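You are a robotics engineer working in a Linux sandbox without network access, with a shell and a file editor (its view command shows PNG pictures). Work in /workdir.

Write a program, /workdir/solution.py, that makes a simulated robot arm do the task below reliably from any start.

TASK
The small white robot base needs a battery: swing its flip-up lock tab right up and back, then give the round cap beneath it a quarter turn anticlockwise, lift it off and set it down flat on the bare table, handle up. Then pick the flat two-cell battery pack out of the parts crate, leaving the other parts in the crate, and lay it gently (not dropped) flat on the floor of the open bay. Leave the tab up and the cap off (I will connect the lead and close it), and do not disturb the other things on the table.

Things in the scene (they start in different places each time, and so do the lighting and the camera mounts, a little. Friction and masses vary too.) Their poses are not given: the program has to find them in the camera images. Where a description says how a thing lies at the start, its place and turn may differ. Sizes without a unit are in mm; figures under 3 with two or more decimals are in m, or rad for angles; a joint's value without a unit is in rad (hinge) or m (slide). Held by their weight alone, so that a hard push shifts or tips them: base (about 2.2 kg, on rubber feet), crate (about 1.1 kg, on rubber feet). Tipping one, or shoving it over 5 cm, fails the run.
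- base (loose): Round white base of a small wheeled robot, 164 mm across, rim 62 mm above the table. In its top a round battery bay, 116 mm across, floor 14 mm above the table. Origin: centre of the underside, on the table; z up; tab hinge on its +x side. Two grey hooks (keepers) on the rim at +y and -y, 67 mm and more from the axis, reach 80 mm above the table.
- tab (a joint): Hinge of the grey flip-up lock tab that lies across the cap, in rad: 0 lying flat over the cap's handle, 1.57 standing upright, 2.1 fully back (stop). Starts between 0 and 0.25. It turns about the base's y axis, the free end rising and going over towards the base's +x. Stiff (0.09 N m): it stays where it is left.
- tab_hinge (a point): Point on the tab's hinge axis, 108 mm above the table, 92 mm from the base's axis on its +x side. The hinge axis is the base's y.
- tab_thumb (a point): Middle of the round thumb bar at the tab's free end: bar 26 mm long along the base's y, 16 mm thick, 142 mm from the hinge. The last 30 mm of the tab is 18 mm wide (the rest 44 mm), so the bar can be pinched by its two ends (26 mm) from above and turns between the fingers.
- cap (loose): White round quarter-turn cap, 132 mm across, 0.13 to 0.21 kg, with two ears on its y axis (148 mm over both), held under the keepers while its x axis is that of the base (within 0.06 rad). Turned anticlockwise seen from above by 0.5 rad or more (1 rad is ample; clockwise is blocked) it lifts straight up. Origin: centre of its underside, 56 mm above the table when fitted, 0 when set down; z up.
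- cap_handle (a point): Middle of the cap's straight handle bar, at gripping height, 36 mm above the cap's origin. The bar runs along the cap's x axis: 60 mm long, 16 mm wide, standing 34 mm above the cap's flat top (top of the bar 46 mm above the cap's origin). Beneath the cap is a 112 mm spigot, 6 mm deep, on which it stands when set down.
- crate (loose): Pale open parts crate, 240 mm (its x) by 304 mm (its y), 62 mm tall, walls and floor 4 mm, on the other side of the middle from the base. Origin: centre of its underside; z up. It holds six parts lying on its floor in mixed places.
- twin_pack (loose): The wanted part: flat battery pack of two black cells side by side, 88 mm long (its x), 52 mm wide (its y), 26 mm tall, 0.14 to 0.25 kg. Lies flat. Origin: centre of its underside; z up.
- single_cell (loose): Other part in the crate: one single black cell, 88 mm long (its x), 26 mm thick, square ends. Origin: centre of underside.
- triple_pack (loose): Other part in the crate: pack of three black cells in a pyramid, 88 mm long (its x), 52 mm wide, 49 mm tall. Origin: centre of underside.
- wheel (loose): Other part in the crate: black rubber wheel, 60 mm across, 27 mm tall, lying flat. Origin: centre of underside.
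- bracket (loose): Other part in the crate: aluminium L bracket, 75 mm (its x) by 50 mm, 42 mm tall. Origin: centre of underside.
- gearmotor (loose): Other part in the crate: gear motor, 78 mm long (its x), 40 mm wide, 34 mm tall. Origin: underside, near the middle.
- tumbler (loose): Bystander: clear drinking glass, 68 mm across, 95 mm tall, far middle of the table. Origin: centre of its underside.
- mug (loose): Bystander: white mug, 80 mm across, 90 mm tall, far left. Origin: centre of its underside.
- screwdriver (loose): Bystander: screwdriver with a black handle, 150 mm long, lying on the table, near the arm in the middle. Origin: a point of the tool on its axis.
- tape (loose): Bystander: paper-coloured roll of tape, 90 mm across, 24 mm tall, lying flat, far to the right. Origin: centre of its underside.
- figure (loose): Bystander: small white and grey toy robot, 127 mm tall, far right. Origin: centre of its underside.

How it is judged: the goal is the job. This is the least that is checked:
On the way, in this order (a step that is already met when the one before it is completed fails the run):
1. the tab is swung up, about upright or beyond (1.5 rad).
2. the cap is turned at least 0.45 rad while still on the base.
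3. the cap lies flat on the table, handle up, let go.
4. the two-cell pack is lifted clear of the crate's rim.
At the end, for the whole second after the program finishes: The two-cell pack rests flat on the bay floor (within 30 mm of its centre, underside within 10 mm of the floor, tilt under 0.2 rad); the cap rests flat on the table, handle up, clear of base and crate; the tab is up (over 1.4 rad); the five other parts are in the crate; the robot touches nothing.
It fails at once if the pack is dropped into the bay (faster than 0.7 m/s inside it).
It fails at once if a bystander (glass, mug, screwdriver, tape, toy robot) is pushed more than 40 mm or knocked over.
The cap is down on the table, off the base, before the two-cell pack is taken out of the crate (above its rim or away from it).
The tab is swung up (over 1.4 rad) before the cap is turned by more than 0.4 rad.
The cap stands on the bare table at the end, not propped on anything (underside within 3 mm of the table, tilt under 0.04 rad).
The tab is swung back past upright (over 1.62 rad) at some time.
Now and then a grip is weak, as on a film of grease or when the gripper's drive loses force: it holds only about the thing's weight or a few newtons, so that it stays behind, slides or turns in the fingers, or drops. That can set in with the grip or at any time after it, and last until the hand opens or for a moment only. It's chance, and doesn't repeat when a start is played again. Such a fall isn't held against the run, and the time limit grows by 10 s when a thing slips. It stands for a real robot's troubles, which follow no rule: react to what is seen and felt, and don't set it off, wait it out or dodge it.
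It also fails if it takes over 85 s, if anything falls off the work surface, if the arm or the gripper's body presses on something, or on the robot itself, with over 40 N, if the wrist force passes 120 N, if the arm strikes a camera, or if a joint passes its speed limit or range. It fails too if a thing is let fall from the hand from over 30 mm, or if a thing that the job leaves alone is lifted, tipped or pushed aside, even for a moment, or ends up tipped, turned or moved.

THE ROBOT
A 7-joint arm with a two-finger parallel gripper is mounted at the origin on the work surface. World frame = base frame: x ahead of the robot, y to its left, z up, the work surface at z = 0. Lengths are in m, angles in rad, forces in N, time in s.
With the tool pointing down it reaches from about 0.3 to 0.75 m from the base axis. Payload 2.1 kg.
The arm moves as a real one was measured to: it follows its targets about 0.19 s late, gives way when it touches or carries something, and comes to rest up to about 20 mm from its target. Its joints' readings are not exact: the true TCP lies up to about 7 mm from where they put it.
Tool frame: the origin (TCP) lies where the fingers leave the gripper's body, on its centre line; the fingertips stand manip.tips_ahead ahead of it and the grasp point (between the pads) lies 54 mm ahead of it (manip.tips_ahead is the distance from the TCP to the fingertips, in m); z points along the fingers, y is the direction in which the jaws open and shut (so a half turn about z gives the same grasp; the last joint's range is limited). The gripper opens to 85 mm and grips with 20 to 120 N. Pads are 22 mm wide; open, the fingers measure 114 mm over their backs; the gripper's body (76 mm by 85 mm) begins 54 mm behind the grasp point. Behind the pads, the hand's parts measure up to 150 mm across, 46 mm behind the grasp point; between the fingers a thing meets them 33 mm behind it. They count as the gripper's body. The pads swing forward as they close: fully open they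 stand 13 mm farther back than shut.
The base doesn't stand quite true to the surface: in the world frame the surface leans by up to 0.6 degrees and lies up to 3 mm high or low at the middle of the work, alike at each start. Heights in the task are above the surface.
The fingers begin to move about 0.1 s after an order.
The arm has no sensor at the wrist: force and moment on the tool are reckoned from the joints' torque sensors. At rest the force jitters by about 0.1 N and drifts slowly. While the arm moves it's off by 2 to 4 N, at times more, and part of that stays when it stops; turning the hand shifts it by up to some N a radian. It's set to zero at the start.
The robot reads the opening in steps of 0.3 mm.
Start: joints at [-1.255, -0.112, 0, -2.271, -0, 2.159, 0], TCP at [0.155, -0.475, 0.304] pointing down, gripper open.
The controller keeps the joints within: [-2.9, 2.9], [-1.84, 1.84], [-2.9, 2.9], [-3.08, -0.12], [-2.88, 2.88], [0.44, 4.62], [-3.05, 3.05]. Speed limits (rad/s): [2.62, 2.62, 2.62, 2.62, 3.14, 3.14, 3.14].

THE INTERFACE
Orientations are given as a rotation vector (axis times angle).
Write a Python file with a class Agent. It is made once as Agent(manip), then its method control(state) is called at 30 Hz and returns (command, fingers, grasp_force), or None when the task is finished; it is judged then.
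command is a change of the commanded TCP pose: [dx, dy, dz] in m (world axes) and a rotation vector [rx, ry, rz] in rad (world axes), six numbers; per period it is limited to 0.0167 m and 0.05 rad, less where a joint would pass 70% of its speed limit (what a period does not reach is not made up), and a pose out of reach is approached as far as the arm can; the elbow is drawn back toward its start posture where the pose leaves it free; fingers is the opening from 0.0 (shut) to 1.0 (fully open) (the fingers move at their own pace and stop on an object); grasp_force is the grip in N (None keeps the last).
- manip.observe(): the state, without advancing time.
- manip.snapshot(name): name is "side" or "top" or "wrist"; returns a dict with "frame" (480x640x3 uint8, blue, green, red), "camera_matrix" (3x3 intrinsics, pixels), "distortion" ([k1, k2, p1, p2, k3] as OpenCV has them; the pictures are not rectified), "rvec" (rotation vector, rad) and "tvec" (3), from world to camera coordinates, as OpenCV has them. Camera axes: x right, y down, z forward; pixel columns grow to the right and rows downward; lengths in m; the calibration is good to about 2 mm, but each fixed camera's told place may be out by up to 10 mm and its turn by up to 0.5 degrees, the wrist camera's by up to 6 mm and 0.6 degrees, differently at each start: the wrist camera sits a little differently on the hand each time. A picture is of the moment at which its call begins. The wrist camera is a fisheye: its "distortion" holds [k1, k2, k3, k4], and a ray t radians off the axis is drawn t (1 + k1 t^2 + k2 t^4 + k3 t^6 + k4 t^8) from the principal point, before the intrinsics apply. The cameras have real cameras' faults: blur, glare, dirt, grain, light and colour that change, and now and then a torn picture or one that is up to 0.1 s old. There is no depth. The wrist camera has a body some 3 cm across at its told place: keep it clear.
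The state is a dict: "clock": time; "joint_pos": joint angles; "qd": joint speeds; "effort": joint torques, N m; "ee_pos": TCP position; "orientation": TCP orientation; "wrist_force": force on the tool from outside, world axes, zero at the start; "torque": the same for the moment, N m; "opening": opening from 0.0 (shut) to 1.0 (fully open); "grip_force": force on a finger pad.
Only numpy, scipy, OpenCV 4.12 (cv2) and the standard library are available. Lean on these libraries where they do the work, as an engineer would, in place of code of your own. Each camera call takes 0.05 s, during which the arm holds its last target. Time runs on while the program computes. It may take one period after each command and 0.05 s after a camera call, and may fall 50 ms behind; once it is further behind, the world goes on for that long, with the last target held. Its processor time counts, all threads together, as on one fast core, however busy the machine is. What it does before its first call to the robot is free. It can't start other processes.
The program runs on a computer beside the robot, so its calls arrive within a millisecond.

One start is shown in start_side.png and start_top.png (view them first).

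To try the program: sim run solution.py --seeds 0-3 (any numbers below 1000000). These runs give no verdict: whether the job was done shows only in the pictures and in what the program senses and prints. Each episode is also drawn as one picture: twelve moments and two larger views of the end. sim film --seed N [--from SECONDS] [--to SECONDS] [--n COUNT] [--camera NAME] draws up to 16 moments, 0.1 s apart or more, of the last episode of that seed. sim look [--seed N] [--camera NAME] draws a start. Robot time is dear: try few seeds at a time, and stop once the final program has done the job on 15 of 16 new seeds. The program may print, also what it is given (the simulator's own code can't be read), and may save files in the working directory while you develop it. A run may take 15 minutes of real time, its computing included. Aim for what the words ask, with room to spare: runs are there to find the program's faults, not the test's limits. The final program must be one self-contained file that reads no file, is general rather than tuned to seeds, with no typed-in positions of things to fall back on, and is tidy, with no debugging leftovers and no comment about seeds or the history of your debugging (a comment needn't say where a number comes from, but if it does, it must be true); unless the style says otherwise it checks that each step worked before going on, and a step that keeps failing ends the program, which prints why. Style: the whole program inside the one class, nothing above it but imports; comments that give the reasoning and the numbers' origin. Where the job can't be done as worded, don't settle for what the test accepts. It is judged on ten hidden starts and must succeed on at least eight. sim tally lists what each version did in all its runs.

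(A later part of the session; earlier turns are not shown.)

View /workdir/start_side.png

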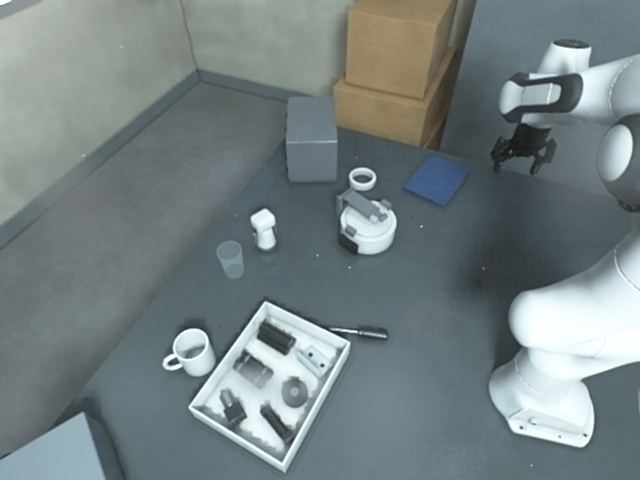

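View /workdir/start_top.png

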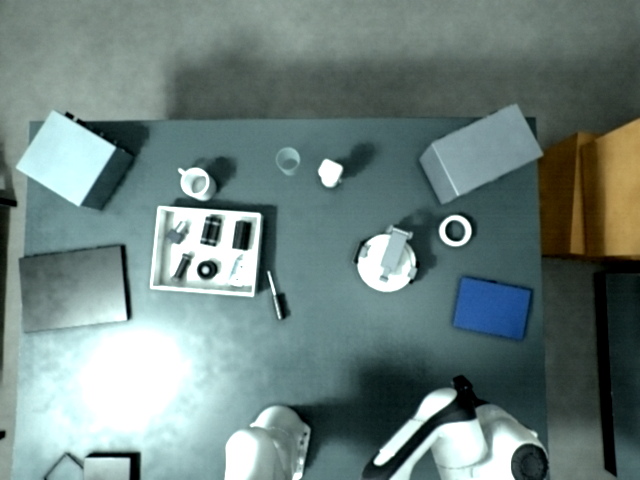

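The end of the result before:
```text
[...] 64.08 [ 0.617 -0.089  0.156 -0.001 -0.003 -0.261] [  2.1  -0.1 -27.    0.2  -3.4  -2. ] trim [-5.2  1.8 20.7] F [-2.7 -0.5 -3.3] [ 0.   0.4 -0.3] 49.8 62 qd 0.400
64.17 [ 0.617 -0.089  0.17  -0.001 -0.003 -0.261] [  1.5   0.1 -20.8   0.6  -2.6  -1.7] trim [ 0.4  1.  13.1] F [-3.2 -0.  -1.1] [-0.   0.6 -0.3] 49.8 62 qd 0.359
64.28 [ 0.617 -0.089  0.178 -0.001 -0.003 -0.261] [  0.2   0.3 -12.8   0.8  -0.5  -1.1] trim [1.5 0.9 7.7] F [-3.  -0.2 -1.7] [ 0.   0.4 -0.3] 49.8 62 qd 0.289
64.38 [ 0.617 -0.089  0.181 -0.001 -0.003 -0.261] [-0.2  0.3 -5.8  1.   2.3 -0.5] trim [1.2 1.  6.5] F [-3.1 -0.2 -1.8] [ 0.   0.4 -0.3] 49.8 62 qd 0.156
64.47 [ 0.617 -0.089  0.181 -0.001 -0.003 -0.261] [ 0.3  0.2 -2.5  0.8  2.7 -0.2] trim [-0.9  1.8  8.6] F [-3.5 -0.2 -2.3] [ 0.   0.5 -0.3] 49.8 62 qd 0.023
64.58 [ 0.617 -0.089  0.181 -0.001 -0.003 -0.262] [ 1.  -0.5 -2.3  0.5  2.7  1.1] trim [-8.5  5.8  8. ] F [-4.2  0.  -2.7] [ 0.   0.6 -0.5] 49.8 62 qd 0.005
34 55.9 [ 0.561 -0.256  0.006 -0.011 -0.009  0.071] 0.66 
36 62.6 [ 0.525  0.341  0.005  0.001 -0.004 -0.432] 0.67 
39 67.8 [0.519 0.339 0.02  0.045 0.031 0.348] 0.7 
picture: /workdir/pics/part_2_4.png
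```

```bash
cd /workdir && cat -n solution.py | sed -n 1,480p
```

```bash
cd /workdir && cat -n solution.py | sed -n 481,1000p
```

```bash
cd /workdir && cat ed.py mk.py p_fault.py show.py bestof.py diff.py; ls . d pics | head -150; sim tally
```

```text
     1	import cv2
     2	import numpy as np
     3	from scipy.optimize import least_squares
     4	from scipy.spatial.transform import Rotation
     5	
     6	
     7	class Agent:
     8	    """Opens the robot base (tab, then cap) and lays the two-cell pack in its bay.
     9	
    10	    The fixed cameras give rough places. Exact ones come from fitting box-and-cylinder models to
    11	    the edges in wrist pictures. These are taken close to the work, so that the error of the joint
    12	    readings is nearly the same for looking as for grasping, and cancels.
    13	
    14	    A pose is [x, y, z, tilt about x, tilt about y, yaw] with z up; the hand's pose is that of the
    15	    TCP, upright meaning fingers down. Models are written in mm, all else is in m, rad and N.
    16	    The job is a generator that yields once per control period.
    17	    """
    18	
    19	    RATE = 30
    20	    DELAY = 3               # periods before the arm answers a command
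    21	    # The Franka arm's links: a, d, and twist in quarter turns.
    22	    LINKS = ((0, 0.333, 0), (0, 0, -1), (0, 0.316, 1), (0.0825, 0, 1), (-0.0825, 0.384, -1), (0, 0, 1), (0.088, 0, 1))
    23	    # The arm acts as springs and dampers at the joints and at the tool. These are the usual gains of
    24	    # a Franka impedance controller; they agree with logged moves, to which the rest was fitted.
    25	    STIFFNESS = ([40, 30, 50, 25, 35, 25, 10], [400, 400, 400, 15, 15, 15])
    26	    DAMPING = ([4, 6, 5, 5, 3, 2, 1], [37, 37, 37, 2, 2, 2])
    27	    INERTIA = ([0.6, 1.0, 0.4, 0.4, 0, 0, 0.05], [3, 3, 3, 0, 0, 0])
    28	    FRICTION = np.array([0.4, 1.03, 0.4, 1.11, 0.68, 0.89, 0.44])
    29	    STROKE = 0.085
    30	    TRIES = 4
    31	    TABLE = ((0.20, 0.85), (-0.60, 0.60))   # the part of the table that is searched
    32	    HINGE = (0.092, 0, 0.108)
    33	    TAB_LENGTH = 0.142
    34	    TAB_BACK = 2.1
    35	    CAP_SEAT = 0.056
    36	    BAY_FLOOR = 0.014
    37	    PACK_GAP = 0.059        # the opening around the 52 mm pack: there is little room beside it
    38	    # Spreads for the fit of a thing standing on the table, which may lean and lie high or low.
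    39	    STANDING = [0.02, 0.02, 0.006, 0.012, 0.012, 0.2]
    40	    FALLEN = [0.02, 0.02, 0.02, 0.3, 0.3, 0.3]
    41	
    42	    def __init__(self, manip):
    43	        cv2.setNumThreads(1)
    44	        self.manip = manip
    45	        self.build_models()
    46	        self.mount = np.zeros(6)    # the wrist camera's error, in its own axes
    47	        self.state = manip.observe()
    48	        self.sent = self.frame(self.state["ee_pos"], self.state["orientation"])
    49	        self.goal = self.pose_of(self.hand_frame(), 0)
    50	        self.trail = [self.goal] * (self.DELAY + 1)
    51	        self.trim, self.friction, self.bias = np.zeros(6), np.zeros(7), np.zeros(7)
    52	        self.velocity, self.acceleration = np.zeros(6), np.zeros(6)
    53	        self.trimming = True
    54	        self.force = np.zeros(3)
    55	        self.gap, self.grip = self.STROKE, 30
    56	        self.job = self.run()
    57	
    58	    # ---------------------------------------------------------------- the job
    59	
    60	    def run(self):
    61	        self.survey()
    62	        yield from self.locate_base()
    63	        yield from self.open_tab()
    64	        yield from self.remove_cap()
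    65	        yield from self.fit_pack()
    66	        self.say("done: tab up, cap on the table, pack in the bay")
    67	
    68	    def say(self, text):
    69	        print(f"{self.manip.observe()['clock']:5.1f} s  {text}")
    70	
    71	    def survey(self):
    72	        """Find the crate, the base and a bare place for the cap with the fixed cameras."""
    73	        # Either camera may be blinded by glare, so both vote.
    74	        views = [self.picture("top"), self.picture("side")]
    75	        _, x, y, yaw = self.match(views, 0.062, self.TABLE, 0.008, 0.195, np.arange(-1.6, 1.6, 0.1), self.crate_sketch)[0]
    76	        self.crate = np.array([x, y, 0, 0, 0, yaw])
    77	        other_side = (self.TABLE[0], sorted((0, -0.6 * np.sign(y))))
    78	        _, x, y, _ = self.match(views, 0.06, other_side, 0.006, 0.085, [0], self.base_sketch)[0]
    79	        self.base = np.array([x, y, 0, 0, 0, 0])
    80	        self.spot = self.bare_spot(views)
    81	
    82	    def bare_spot(self, views):
    83	        """The place near the base with the fewest edges under and around the cap."""
    84	        cell = 0.006
    85	        area = ((0.16, 0.76), (-0.56, 0.56))
    86	        busy = 0
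    87	        for view in views:
    88	            flat = np.log(cv2.GaussianBlur(self.flatten(view, 0.005, area, cell), (0, 0), 1) + 20)
    89	            # Grain and shading change the brightness by under 4 % a cell; outlines by more.
    90	            busy = busy + (np.hypot(*np.gradient(flat)) - 0.04).clip(0, 0.1)
    91	        # 100 mm: the cap's 74 mm over the ears, plus the fixed cameras' error.
    92	        disc = cv2.getStructuringElement(cv2.MORPH_ELLIPSE, (2 * round(0.1 / cell) + 1,) * 2)
    93	        busy = cv2.filter2D(busy, -1, disc.astype(np.float32))
    94	        x, y = np.meshgrid(np.arange(*area[0], cell), np.arange(*area[1], cell))
    95	        away = np.hypot(x - self.base[0], y - self.base[1])
    96	        in_crate = self.carry(np.linalg.inv(self.placed(self.crate)), np.dstack([x, y, 0 * x]))
    97	        allowed = ((away > 0.195) & (np.hypot(x, y) > 0.34) & (x > 0.24) & (x < self.base[0] - 0.08)
    98	                   & (np.abs(in_crate[..., :2]) > (0.23, 0.26)).any(2))
    99	        cost = np.where(allowed, busy + 30 * away + 10 * abs(y - 0.8 * self.base[1]), np.inf)
   100	        if not allowed.any():
   101	            raise RuntimeError("there is no room for the cap")
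   102	        return np.array([x.flat[cost.argmin()], y.flat[cost.argmin()]])
   103	
   104	    def locate_base(self):
   105	        """Fit the base, and the wrist camera's mount with it, from views at two turns of the hand."""
   106	        at_start = self.picture()
   107	        for attempt in range(self.TRIES):
   108	            self.gap = 0.052
   109	            first = yield from self.look_at(self.base[:3] + (0, 0, 0.07), -1.3 + 0.4 * attempt, 0.29)
   110	            self.rough_mount([at_start, first])
   111	            area = [(c - 0.05, c + 0.05) for c in self.base[:2]]
   112	            _, x, y, _ = self.match([first], 0.062, area, 0.002, 0.085, [0], self.base_sketch)[0]
   113	            # The outline is round: the tab and the fittings tell the turn.
   114	            guesses = [[x, y, 0, 0, 0, yaw, 0.12] for yaw in np.arange(-np.pi, np.pi, 0.09)]
   115	            guess = self.likeliest(first, lambda q: self.closed_base(q)[1:3], guesses, 4)
   116	            spread = self.STANDING + [0.15]
   117	            q, _ = self.fit([first], self.closed_base, guess, spread, (16, 10, 6))
   118	            self.gap = self.STROKE
   119	            second = yield from self.look_at(q[:3] + (0, 0, 0.07), self.reachable(q, q[5]), 0.24)
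   120	            q, score = self.fit([first, second], self.closed_base, q, spread, (12, 8, 5, 3, 2.5), calibrate=True)
   121	            self.say(f"base at {q.round(3)}, fit {score:.2f}")
   122	            if score > 0.45 and -0.08 < q[6] < 0.35:
   123	                self.base, self.tab_angle, self.views = q[:6], q[6], [first, second]
   124	                return
   125	        raise RuntimeError("cannot make out the base")
   126	
   127	    def thumb_pose(self, angle, yaw):
   128	        """The hand's pose for pinching the thumb bar with the tab at this angle."""
   129	        bar = np.add(self.HINGE, self.TAB_LENGTH * np.array([-np.cos(angle), 0, np.sin(angle)]))
   130	        # Upright, the hand could not always reach the end of the swing, so it leans as it goes.
   131	        T = self.placed(self.base) @ self.frame(bar, (0, -0.22 * angle, 0))
   132	        # The bar sits 14 mm behind the fingertips, which so stay clear of the tab's wide part.
   133	        return self.pose_of(T @ self.frame((0, 0, self.tips(0.026) - 0.014)), yaw)
   134	
   135	    def open_tab(self):
   136	        for _ in range(self.TRIES):
   137	            yaw = self.reachable(self.base, self.base[5])
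   138	            self.gap = 0.052
   139	            view = yield from self.look_from(self.raised(self.thumb_pose(self.tab_angle, yaw), 0.045))
   140	            if self.views:
   141	                # A third, close view of the untouched base completes the camera's calibration.
   142	                q, _ = self.fit(self.views + [view], self.closed_base, np.r_[self.base, self.tab_angle],
   143	                                self.STANDING + [0.1], (5, 3, 2.5), calibrate=True)
   144	                self.base, self.tab_angle, self.views = q[:6], q[6], []
   145	            if (yield from self.grasp([self.thumb_pose(self.tab_angle, yaw)], 0.026, 22)):
   146	                yield from self.swing_tab(yaw)
   147	            yield from self.release(0.052, 0.04)
   148	            yield from self.check_tab(yaw)
   149	            if self.tab_angle > 1.9:
   150	                return
   151	        raise RuntimeError("the tab will not go back")
   152	
   153	    def swing_tab(self, yaw):
   154	        """Carry the bar along its arc. The arm's give takes up any error in the arc."""
   155	        start, sweep = self.tab_angle, self.TAB_BACK - self.tab_angle
   156	        stuck = self.pushed(16)
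   157	        if (yield from self.follow(lambda u: self.thumb_pose(start + u * sweep, yaw), 1 + sweep,
   158	                                   lambda: stuck() or not self.holds(0.026))):
   159	            yield from self.wait(0.25)
   160	        else:
   161	            self.say("the tab is stuck" if stuck() else "the tab slipped")
   162	
   163	    def check_tab(self, yaw):
   164	        """Measure the tab's angle, and the base again, which the swing may have shifted."""
   165	        self.gap = self.STROKE
   166	        # From this height the fingertips clear the tab at any angle.
   167	        yield from self.rise_to(0.33)
   168	        view = yield from self.look_from(self.pose_of(self.placed(self.base) @ self.frame((0.07, 0, 0.345)), yaw))
   169	        self.base, _ = self.fit([view], lambda q: self.closed_base(np.r_[q, 0])[:2], self.base, self.STANDING, (12, 6, 3))
   170	        guesses = [np.r_[self.base, angle] for angle in np.arange(0, 2.15, 0.03)]
   171	        guess = self.likeliest(view, lambda q: self.closed_base(q)[2:3], guesses, 2)
   172	        q, score = self.fit([view], self.closed_base, guess, self.STANDING + [0.1], (5, 3, 2.5))
   173	        self.base, self.tab_angle = q[:6], q[6]
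   174	        self.say(f"tab at {q[6]:.2f} rad, fit {score:.2f}")
   175	
   176	    def remove_cap(self):
   177	        cap = yield from self.find_cap(self.raised(self.base, self.CAP_SEAT))
   178	        unlocked = self.cap_turn(cap) + np.pi / 2
   179	        for _ in range(self.TRIES):
   180	            left = yield from self.move_cap(cap, unlocked)
   181	            cap = yield from self.find_cap(left)
   182	            # 175 mm from the base's axis the cap's ears clear its wheels.
   183	            if self.off_base(cap) > 0.175 and self.tilt(cap) < 0.05 and abs(cap[2] - self.base[2]) < 0.008:
   184	                return
   185	        raise RuntimeError("cannot get the cap onto the table")
   186	
   187	    def cap_turn(self, cap):
   188	        """How far the cap is turned on the base; the handle looks the same after half a turn."""
   189	        return (cap[5] - self.base[5] + 0.3) % np.pi - 0.3
   190	
   191	    def find_cap(self, near):
   192	        """Measure the cap where it should be; failing that, search for it around there."""
   193	        self.gap = self.STROKE
   194	        seated = self.off_base(near) < 0.01
   195	        yaw = self.reachable(near, self.base[5]) if seated else self.goal[5]
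   196	        view = yield from self.look_at(near[:3] + (0, 0, 0.02), yaw, 0.22)
   197	        if seated:
   198	            def model(q):
   199	                return self.closed_base(np.r_[q[:6], self.tab_angle], q[6])
   200	            guesses = [np.r_[self.base, turn] for turn in np.arange(-0.14, 3, 0.07)]
   201	            guess = self.likeliest(view, lambda q: model(q)[3:], guesses, 3)
   202	            q, _ = self.fit([view], model, guess, self.STANDING + [0.1], (8, 4, 2.5))
   203	            cap = self.raised(q[:6], self.CAP_SEAT) + (0, 0, 0, 0, 0, q[6])
   204	            _, score = self.fit([view], self.free(self.cap_solids), cap, self.STANDING, (2.5,))
   205	            if score > 0.35:
   206	                self.base = q[:6]
   207	                self.say(f"cap on the base, turned {q[6]:.2f} rad, fit {score:.2f}")
   208	                return cap
   209	        else:
   210	            cap, score = self.fit([view], self.free(self.cap_solids), near, self.FALLEN, (12, 8, 4, 2.5))
   211	            if score > 0.5:
   212	                self.say(f"cap at {cap.round(3)}, fit {score:.2f}")
   213	                return cap
   214	        return (yield from self.search("cap", self.cap_solids, near))
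   215	
   216	    def move_cap(self, cap, unlocked):
   217	        """Take the cap, turn it if it is in its seat, and set it down. Returns where it was left."""
   218	        seated = self.off_base(cap) < 0.006 and cap[2] - self.base[2] < self.CAP_SEAT + 0.004
   219	        turn = max(0, unlocked - self.cap_turn(cap)) * seated
   220	        # The fingertips stop 9 mm above the cap's flat top.
   221	        hold = 0.021 + self.tips(0.016)
   222	        pose = self.raised(np.r_[cap[:5], self.reachable(cap, cap[5], turn)], hold)
   223	        self.gap = 0.048
   224	        yield from self.glide(self.raised(pose, 0.035))
   225	        held = yield from self.grasp([pose], 0.016, 60)
   226	        if held and turn > 0.05:
   227	            yield from self.glide(pose + (0, 0, 0, 0, 0, turn), stop=lambda: not self.holds(0.016))
   228	            yield from self.wait(0.15)
   229	            # Still shut to 16 mm, the jaws are square to the handle: the cap has turned with them.
   230	            turned = self.hand_pose()[5] - pose[5]
   231	            held = self.holds(0.016) and turned > turn - 0.3
   232	            self.say(f"turned the cap by {turned:.2f} rad" if held else "the cap did not turn")
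   233	        if held:
   234	            # Its underside passes 25 mm over the keepers, enough even if it slides in the fingers.
   235	            lifted = self.goal + (0, 0, max(0.105 - cap[2], 0.03 + 0.06 * self.tilt(cap)), 0, 0, 0)
   236	            yaw = self.goal[5] - np.clip(self.goal[5], -0.7, 0.7)
   237	            down = np.r_[self.spot, self.base[2] + hold, 0, 0, yaw]
   238	            held = yield from self.transport([lifted, np.r_[self.spot, lifted[2], 0, 0, yaw]], 0.016)
   239	            if held:
< truncated lines 240-251 >
....BAY_FLOOR
   252	            if self.off_base(pack) < 0.025 and abs(height) < 0.008 and self.tilt(pack) < 0.15:
   253	                return
   254	        raise RuntimeError("cannot get the pack into the bay")
   255	
   256	    def survey_crate(self):
   257	        """Fit the crate and pick out the two-cell pack in it."""
   258	        self.gap = self.STROKE
   259	        # Glare on the cells can hide the bands; it moves with the camera.
   260	        for shift in ((0.02, 0), (0.05, 0.06), (0.05, -0.06), (-0.02, 0)):
   261	            view = yield from self.look_at(np.r_[self.crate[:2] + shift, 0.03], 0, 0.35)
   262	            area = [(c - 0.05, c + 0.05) for c in self.crate[:2]]
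   263	            turns = self.crate[5] + np.arange(-0.15, 0.16, 0.025)
   264	            table = self.base[2]
   265	            _, x, y, yaw = self.match([view], table + 0.062, area, 0.003, 0.195, turns, self.rim_sketch)[0]
   266	            crate, score = self.fit([view], self.free(self.walls), [x, y, table, 0, 0, yaw], self.STANDING, (5, 3, 2.5))
   267	            if score < 0.35:
   268	                continue
   269	            self.crate = crate
   270	            area = [(c - 0.15, c + 0.15) for c in crate[:2]]
   271	            floor = crate[2] + 0.004
   272	            places = self.match([view], floor + 0.024, area, 0.002, 0.055, np.arange(-1.6, 1.55, 0.13), self.pack_sketch, 3)
   273	            guesses = [[x, y, floor, 0, 0, yaw] for _, x, y, yaw in places]
   274	            pack, pack_score = self.best_fit(view, self.pack_solids, guesses, self.STANDING)
   275	            self.say(f"crate at {crate.round(3)}, fit {score:.2f}; pack at {pack.round(3)}, fit {pack_score:.2f}")
   276	            if pack_score > 0.4:
   277	                return pack
   278	        raise RuntimeError("cannot make out the two-cell pack in the crate")
   279	
   280	    def find_pack(self, near):
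   281	        """Measure the pack where it should be; failing that, search for it around there."""
   282	        self.gap = self.STROKE
   283	        view = yield from self.look_at(near[:3] + (0, 0, 0.02), self.goal[5], 0.22)
   284	        pack, score = self.measure_pack(view, near)
   285	        if score > 0.42:
   286	            return pack
   287	        return (yield from self.search("pack", self.pack_solids, near))
   288	
   289	    def measure_pack(self, view, near):
   290	        """Refine the pack's pose in a close picture."""
   291	        # Edges alone can lock onto the cells' highlights, so the start comes from dark and light.
   292	        area = [(c - 0.014, c + 0.014) for c in near[:2]]
   293	        turns = near[5] + np.arange(-0.12, 0.13, 0.04)
   294	        _, x, y, yaw = self.match([view], near[2] + 0.022, area, 0.0015, 0.055, turns, self.pack_sketch)[0]
   295	        guess = np.r_[x, y, near[2:5], yaw]
   296	        # One picture tells a small tilt poorly: the pack is taken as level unless that fits clearly worse.
   297	        level, level_score = self.best_fit(view, self.pack_solids, [guess * (1, 1, 1, 0, 0, 1)], self.STANDING)
   298	        tilted, tilted_score = self.best_fit(view, self.pack_solids, [guess, near], self.FALLEN)
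   299	        pack, score = (tilted, tilted_score) if tilted_score > level_score + 0.06 else (level, level_score)
   300	        self.say(f"pack at {pack.round(3)}, fit {score:.2f}")
   301	        return pack, score
   302	
   303	    def move_pack(self, pack):
   304	        """Take the pack and lay it in the bay. Returns where it was left."""
   305	        # The fingertips stop 7 mm above its underside, 6 mm below the widest part of the cells.
   306	        hold = 0.007 + self.tips(0.052)
   307	        pack = np.r_[pack[:5], self.reachable(pack, pack[5])]
   308	        self.gap = self.PACK_GAP
   309	        view = yield from self.look_from(self.raised(pack, hold + 0.075))
   310	        seen, score = self.measure_pack(view, pack)
   311	        if score > 0.35:
   312	            pack = seen
   313	        held = yield from self.grasp(self.way_to_pack(pack, hold), 0.052, 60)
   314	        if held:
   315	            # Turned 45 degrees to the base, the knuckles pass beside the keepers.
   316	            turns = self.base[5] + np.pi / 4 * np.array([-3, -1, 1, 3])
   317	            yaw = turns[np.abs(turns - self.goal[5]).argmin()]
   318	            # The pack's underside passes 25 mm over the keepers.
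   319	            lifted = self.goal + (0, 0, max(0.105 - pack[2], 0.03 + 0.04 * self.tilt(pack)), 0, 0, 0)
   320	            bay = np.r_[self.base[:2], lifted[2], 0, 0, yaw]
   321	            held = yield from self.transport([lifted, bay], 0.052, self.detour(lifted))
   322	            if held:
   323	                yield from self.lay_pack(hold)
   324	        left = self.raised(self.hand_pose(), -hold) * (1, 1, 0, 0, 0, 1)
   325	        left[2] = self.base[2] + self.BAY_FLOOR * (self.off_base(left) < 0.06)
   326	        yield from self.release(self.PACK_GAP, 0.07)
   327	        return left
   328	
   329	    def way_to_pack(self, pack, hold):
   330	        """The hand's poses from just above the pack to the grasp.
   331	
   332	        Felt out on a crate wall: the knuckles stand 32 mm outside the pads and meet the rim with the
   333	        fingertips 38 to 45 mm below it, too soon for a grasp. So next to a wall the hand goes in
   334	        leaning, and its outer finger first slides the pack inward until the knuckle is inside the rim.
   335	        """
   336	        pose = self.raised(pack, hold)
   337	        T = np.linalg.inv(self.placed(self.crate)) @ self.placed(pack)
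   338	        place, inside = T[:2, 3], np.array([0.116, 0.148])
   339	        reach = (self.PACK_GAP / 2 + 0.034) * np.abs(T[:2, 1]) + 0.013 * np.abs(T[:2, 0])
   340	        lacking = reach - (inside - np.abs(place))
   341	        wall = lacking.argmax()
   342	        if (np.abs(place) > inside).any() or T[2, 3] > 0.012 or lacking[wall] <= 0:
   343	            return [self.raised(pose, 0.025), pose]
   344	        outward = np.sign(place[wall])
   345	        shift = -outward * lacking[wall] * self.placed(self.crate)[:3, wall]
   346	        moved = pose + np.r_[shift, 0, 0, 0]
   347	        # Leaning 0.2 rad, the outer fingertip is 17 mm and the inner one 4 mm above the floor.
   348	        lean = 0.2 * outward * np.sign(T[wall, 1])
   349	        leaning = self.pose_of(self.placed(pack) @ self.frame((0, 0, 0.013), (lean, 0, 0))
   350	                               @ self.frame((0, 0, self.tips(self.PACK_GAP) - 0.0015)), pack[5])
   351	        self.say(f"sliding the pack {lacking[wall] * 1000:.0f} mm away from the wall")
   352	        return [self.raised(leaning, 0.025), leaning, self.raised(moved, 0.007), moved]
   353	
   354	    def detour(self, start):
   355	        """How far to bow the way to the bay toward the base's -x, around the hinge and the raised tab."""
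   356	        T = self.placed(self.base)
   357	        return -T[:3, 0] * np.clip(0.5 * (start[:3] - self.base[:3]) @ T[:3, 0], 0, 0.1)
   358	
   359	    def lay_pack(self, hold):
   360	        """The pack's corners clear the bay by only 7 mm, so both are measured in one picture."""
   361	        view = yield from self.look_from(self.goal)
   362	        hand = self.hand_frame()
   363	        def model(q):
   364	            return [(hand @ self.placed(q), self.pack_solids)]
   365	        # Between the pads the pack can only have slid or pitched.
   366	        guesses = [[x, 0, -hold, 0, pitch, 0] for x in np.arange(-9, 10, 3) / 1000 for pitch in np.arange(-0.6, 0.61, 0.1)]
   367	        guess = self.likeliest(view, model, guesses, 3)
   368	        in_hand, score = self.fit([view], model, guess, [0.01, 0.001, 0.005, 0.005, 0.1, 0.01], (8, 5, 2.5))
   369	        if score < 0.25:
   370	            in_hand = np.array([0, 0, -hold, 0, 0, 0])
   371	        base, bay_score = self.fit([view], self.open_base, self.base, self.STANDING, (12, 8, 4, 2.5), screens=model(in_hand))
   372	        if bay_score > 0.35:
   373	            self.base = base
   374	        self.say(f"pack in the hand at {in_hand.round(3)}, fit {score:.2f}; bay fit {bay_score:.2f}")
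   375	        # The hand undoes the pitch as far as the bay leaves it room to.
   376	        in_hand[4] = np.clip(in_hand[4], -0.3, 0.3)
   377	        floor = self.placed(np.r_[self.base[:5], self.goal[5]]) @ self.frame((0, 0, self.BAY_FLOOR))
   378	        pose = self.pose_of(floor @ np.linalg.inv(self.placed(in_hand)), self.goal[5])
   379	        # Line up 10 mm above the rim.
   380	        yield from self.glide(pose + (0, 0, 0.058, 0, 0, 0), 0.06)
   381	        yield from self.settle(0.002)
   382	        yield from self.set_down(pose, 0.052)
   383	
   384	    def search(self, name, solids, near):
   385	        """Look for a thing that has slipped: it may lie anywhere near, on something, and tilted."""
   386	        self.say(f"searching for the {name}")
   387	        tilts = [(0, 0)] + [(t * np.cos(a), t * np.sin(a)) for t in (0.3, 0.6) for a in np.arange(8) * np.pi / 4]
   388	        for shift in ((0, 0), (0.03, 0.08), (0.03, -0.08), (-0.08, 0)):
   389	            # From this height the fingertips clear the raised tab.
   390	            yield from self.rise_to(0.32)
   391	            view = yield from self.look_at(np.r_[near[:2] + shift, 0.03], np.clip(self.goal[5], -0.8, 0.8), 0.36)
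   392	            poses = [np.r_[near[:2] + shift, z, tilt, yaw]
   393	                     for z in (0.01, 0.05) for tilt in tilts for yaw in np.arange(-1.57, 1.5, 0.2)]
   394	            pose, score = self.best_fit(view, solids, self.detect(view, solids, poses), self.FALLEN)
   395	            if score > 0.4:
   396	                # A second, nearer picture from another side confirms it and fixes its height and tilt.
   397	                aim = self.carry(self.placed(pose), (0, 0, 0.02))
   398	                close = yield from self.look_at(aim, self.reachable(pose, pose[5]), 0.22)
   399	                pose, score = self.fit([view, close], self.free(solids), pose, self.FALLEN, (14, 8, 4, 2.5))
   400	                self.say(f"{name} at {pose.round(3)}, fit {score:.2f}")
   401	                if score > 0.4:
   402	                    return pose
   403	        raise RuntimeError(f"cannot find the {name}")
   404	
   405	    # ---------------------------------------------------------------- moving
   406	
   407	    def control(self, state):
   408	        self.state = state
   409	        self.force += 0.4 * (state["wrist_force"] - self.force)
   410	        try:
   411	            next(self.job)
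   412	        except StopIteration:
   413	            return None
   414	        except RuntimeError as reason:
   415	            self.say(f"stopped: {reason}")
   416	            return None
   417	        self.trail = self.trail[1:] + [self.goal]
   418	        self.update_trim()
   419	        target = self.placed(self.goal) @ self.frame(rotvec=(np.pi, 0, 0))
   420	        command = self.offset(self.nudged(target, self.trim), self.sent)
   421	        command /= max(1, np.linalg.norm(command[:3]) / 0.016, np.linalg.norm(command[3:]) / 0.049)
   422	        self.sent = self.nudged(self.sent, command)
   423	        return command, self.gap / self.STROKE, self.grip
   424	
   425	    def update_trim(self):
   426	        """Lead the target by what the planned motion costs in friction, damping and inertia.
   427	
   428	        Integrals take up the rest. (Proportional feedback makes this arm swing.)
   429	        """
   430	        J = self.jacobian()
   431	        error = self.offset(self.placed(self.trail[0]), self.hand_frame())
   432	        # Being a little late along the way is no error: making up for it ends in an overshoot.
   433	        way = self.trail[-1][:3] - self.trail[0][:3]
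   434	        error[:3] -= way * (way @ error[:3]) / (way @ way + 0.0005 ** 2)
   435	        error = error.clip(-0.006, 0.006)
   436	        speed, acceleration, error = (np.linalg.pinv(J) @ np.c_[self.velocity, self.acceleration, error]).T
   437	        K, D, M = (np.diag(joints) + J.T @ np.diag(tool) @ J
   438	                   for joints, tool in (self.STIFFNESS, self.DAMPING, self.INERTIA))
   439	        # A moving joint's friction is known. A resting joint's is whatever it takes to get it
   440	        # there, and must be forgotten when it moves again, or the hand veers off by 7 mm.
   441	        moving = (np.abs(speed) / 0.04).clip(0, 0.6)
   442	        self.friction += moving * (0.9 * self.FRICTION * np.sign(speed) - self.friction)
   443	        # In quick moves the model's own error would swamp the integrals.
   444	        moved = (self.trail[-1] - self.trail[0]) * self.RATE / self.DELAY
   445	        if self.trimming and np.linalg.norm(moved[:3]) < 0.15 and np.linalg.norm(moved[3:]) < 0.4:
   446	            self.friction += 3.5 / self.RATE * K @ error
   447	            self.bias += 3 / self.RATE * moving * (K @ error)
   448	        # Unloaded, the arm sags as if under 2.3 N.
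   449	        torque = self.friction + self.bias + 2.3 * J[2] + D @ speed + M @ acceleration
   450	        self.trim = J @ np.linalg.solve(K, torque)
   451	
   452	    def jacobian(self):
   453	        T, columns = np.eye(4), []
   454	        for (a, d, twist), angle in zip(self.LINKS, self.state["joint_pos"]):
   455	            T = T @ self.frame((a, 0, 0), (twist * np.pi / 2, 0, 0)) @ self.frame((0, 0, d), (0, 0, angle))
   456	            columns.append(np.r_[np.cross(T[:3, 2], self.state["ee_pos"] - T[:3, 3]), T[:3, 2]])
   457	        return np.array(columns).T
   458	
   459	    def follow(self, path, seconds, stop):
   460	        """Run along path(0 to 1) with a smooth start and end. False if stop() cut it short."""
   461	        u = np.linspace(0, 1, int(max(seconds, 0.3) * self.RATE) + 2)
   462	        poses = [path(s) for s in u - np.sin(2 * np.pi * u) / (2 * np.pi)]
   463	        frames = [self.placed(pose) for pose in poses + poses[-1:]]
   464	        velocities = self.RATE * np.array([self.offset(b, a) for a, b in zip(frames, frames[1:])])
   465	        finished = True
   466	        for self.goal, before, after in zip(poses[1:], velocities, velocities[1:]):
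   467	            self.velocity, self.acceleration = (before + after) / 2, (after - before) * self.RATE
   468	            yield
   469	            if stop():
   470	                finished = False
   471	                break
   472	        self.velocity, self.acceleration = np.zeros(6), np.zeros(6)
   473	        return finished
   474	
   475	    def wait(self, seconds):
   476	        for _ in range(round(seconds * self.RATE)):
   477	            yield
   478	
   479	    def glide(self, goal, speed=0.22, stop=lambda: False, bow=(0, 0, 0)):
   480	        """Move in a line, bowed out at its middle by bow. The speed is the mean, half of the peak."""
```

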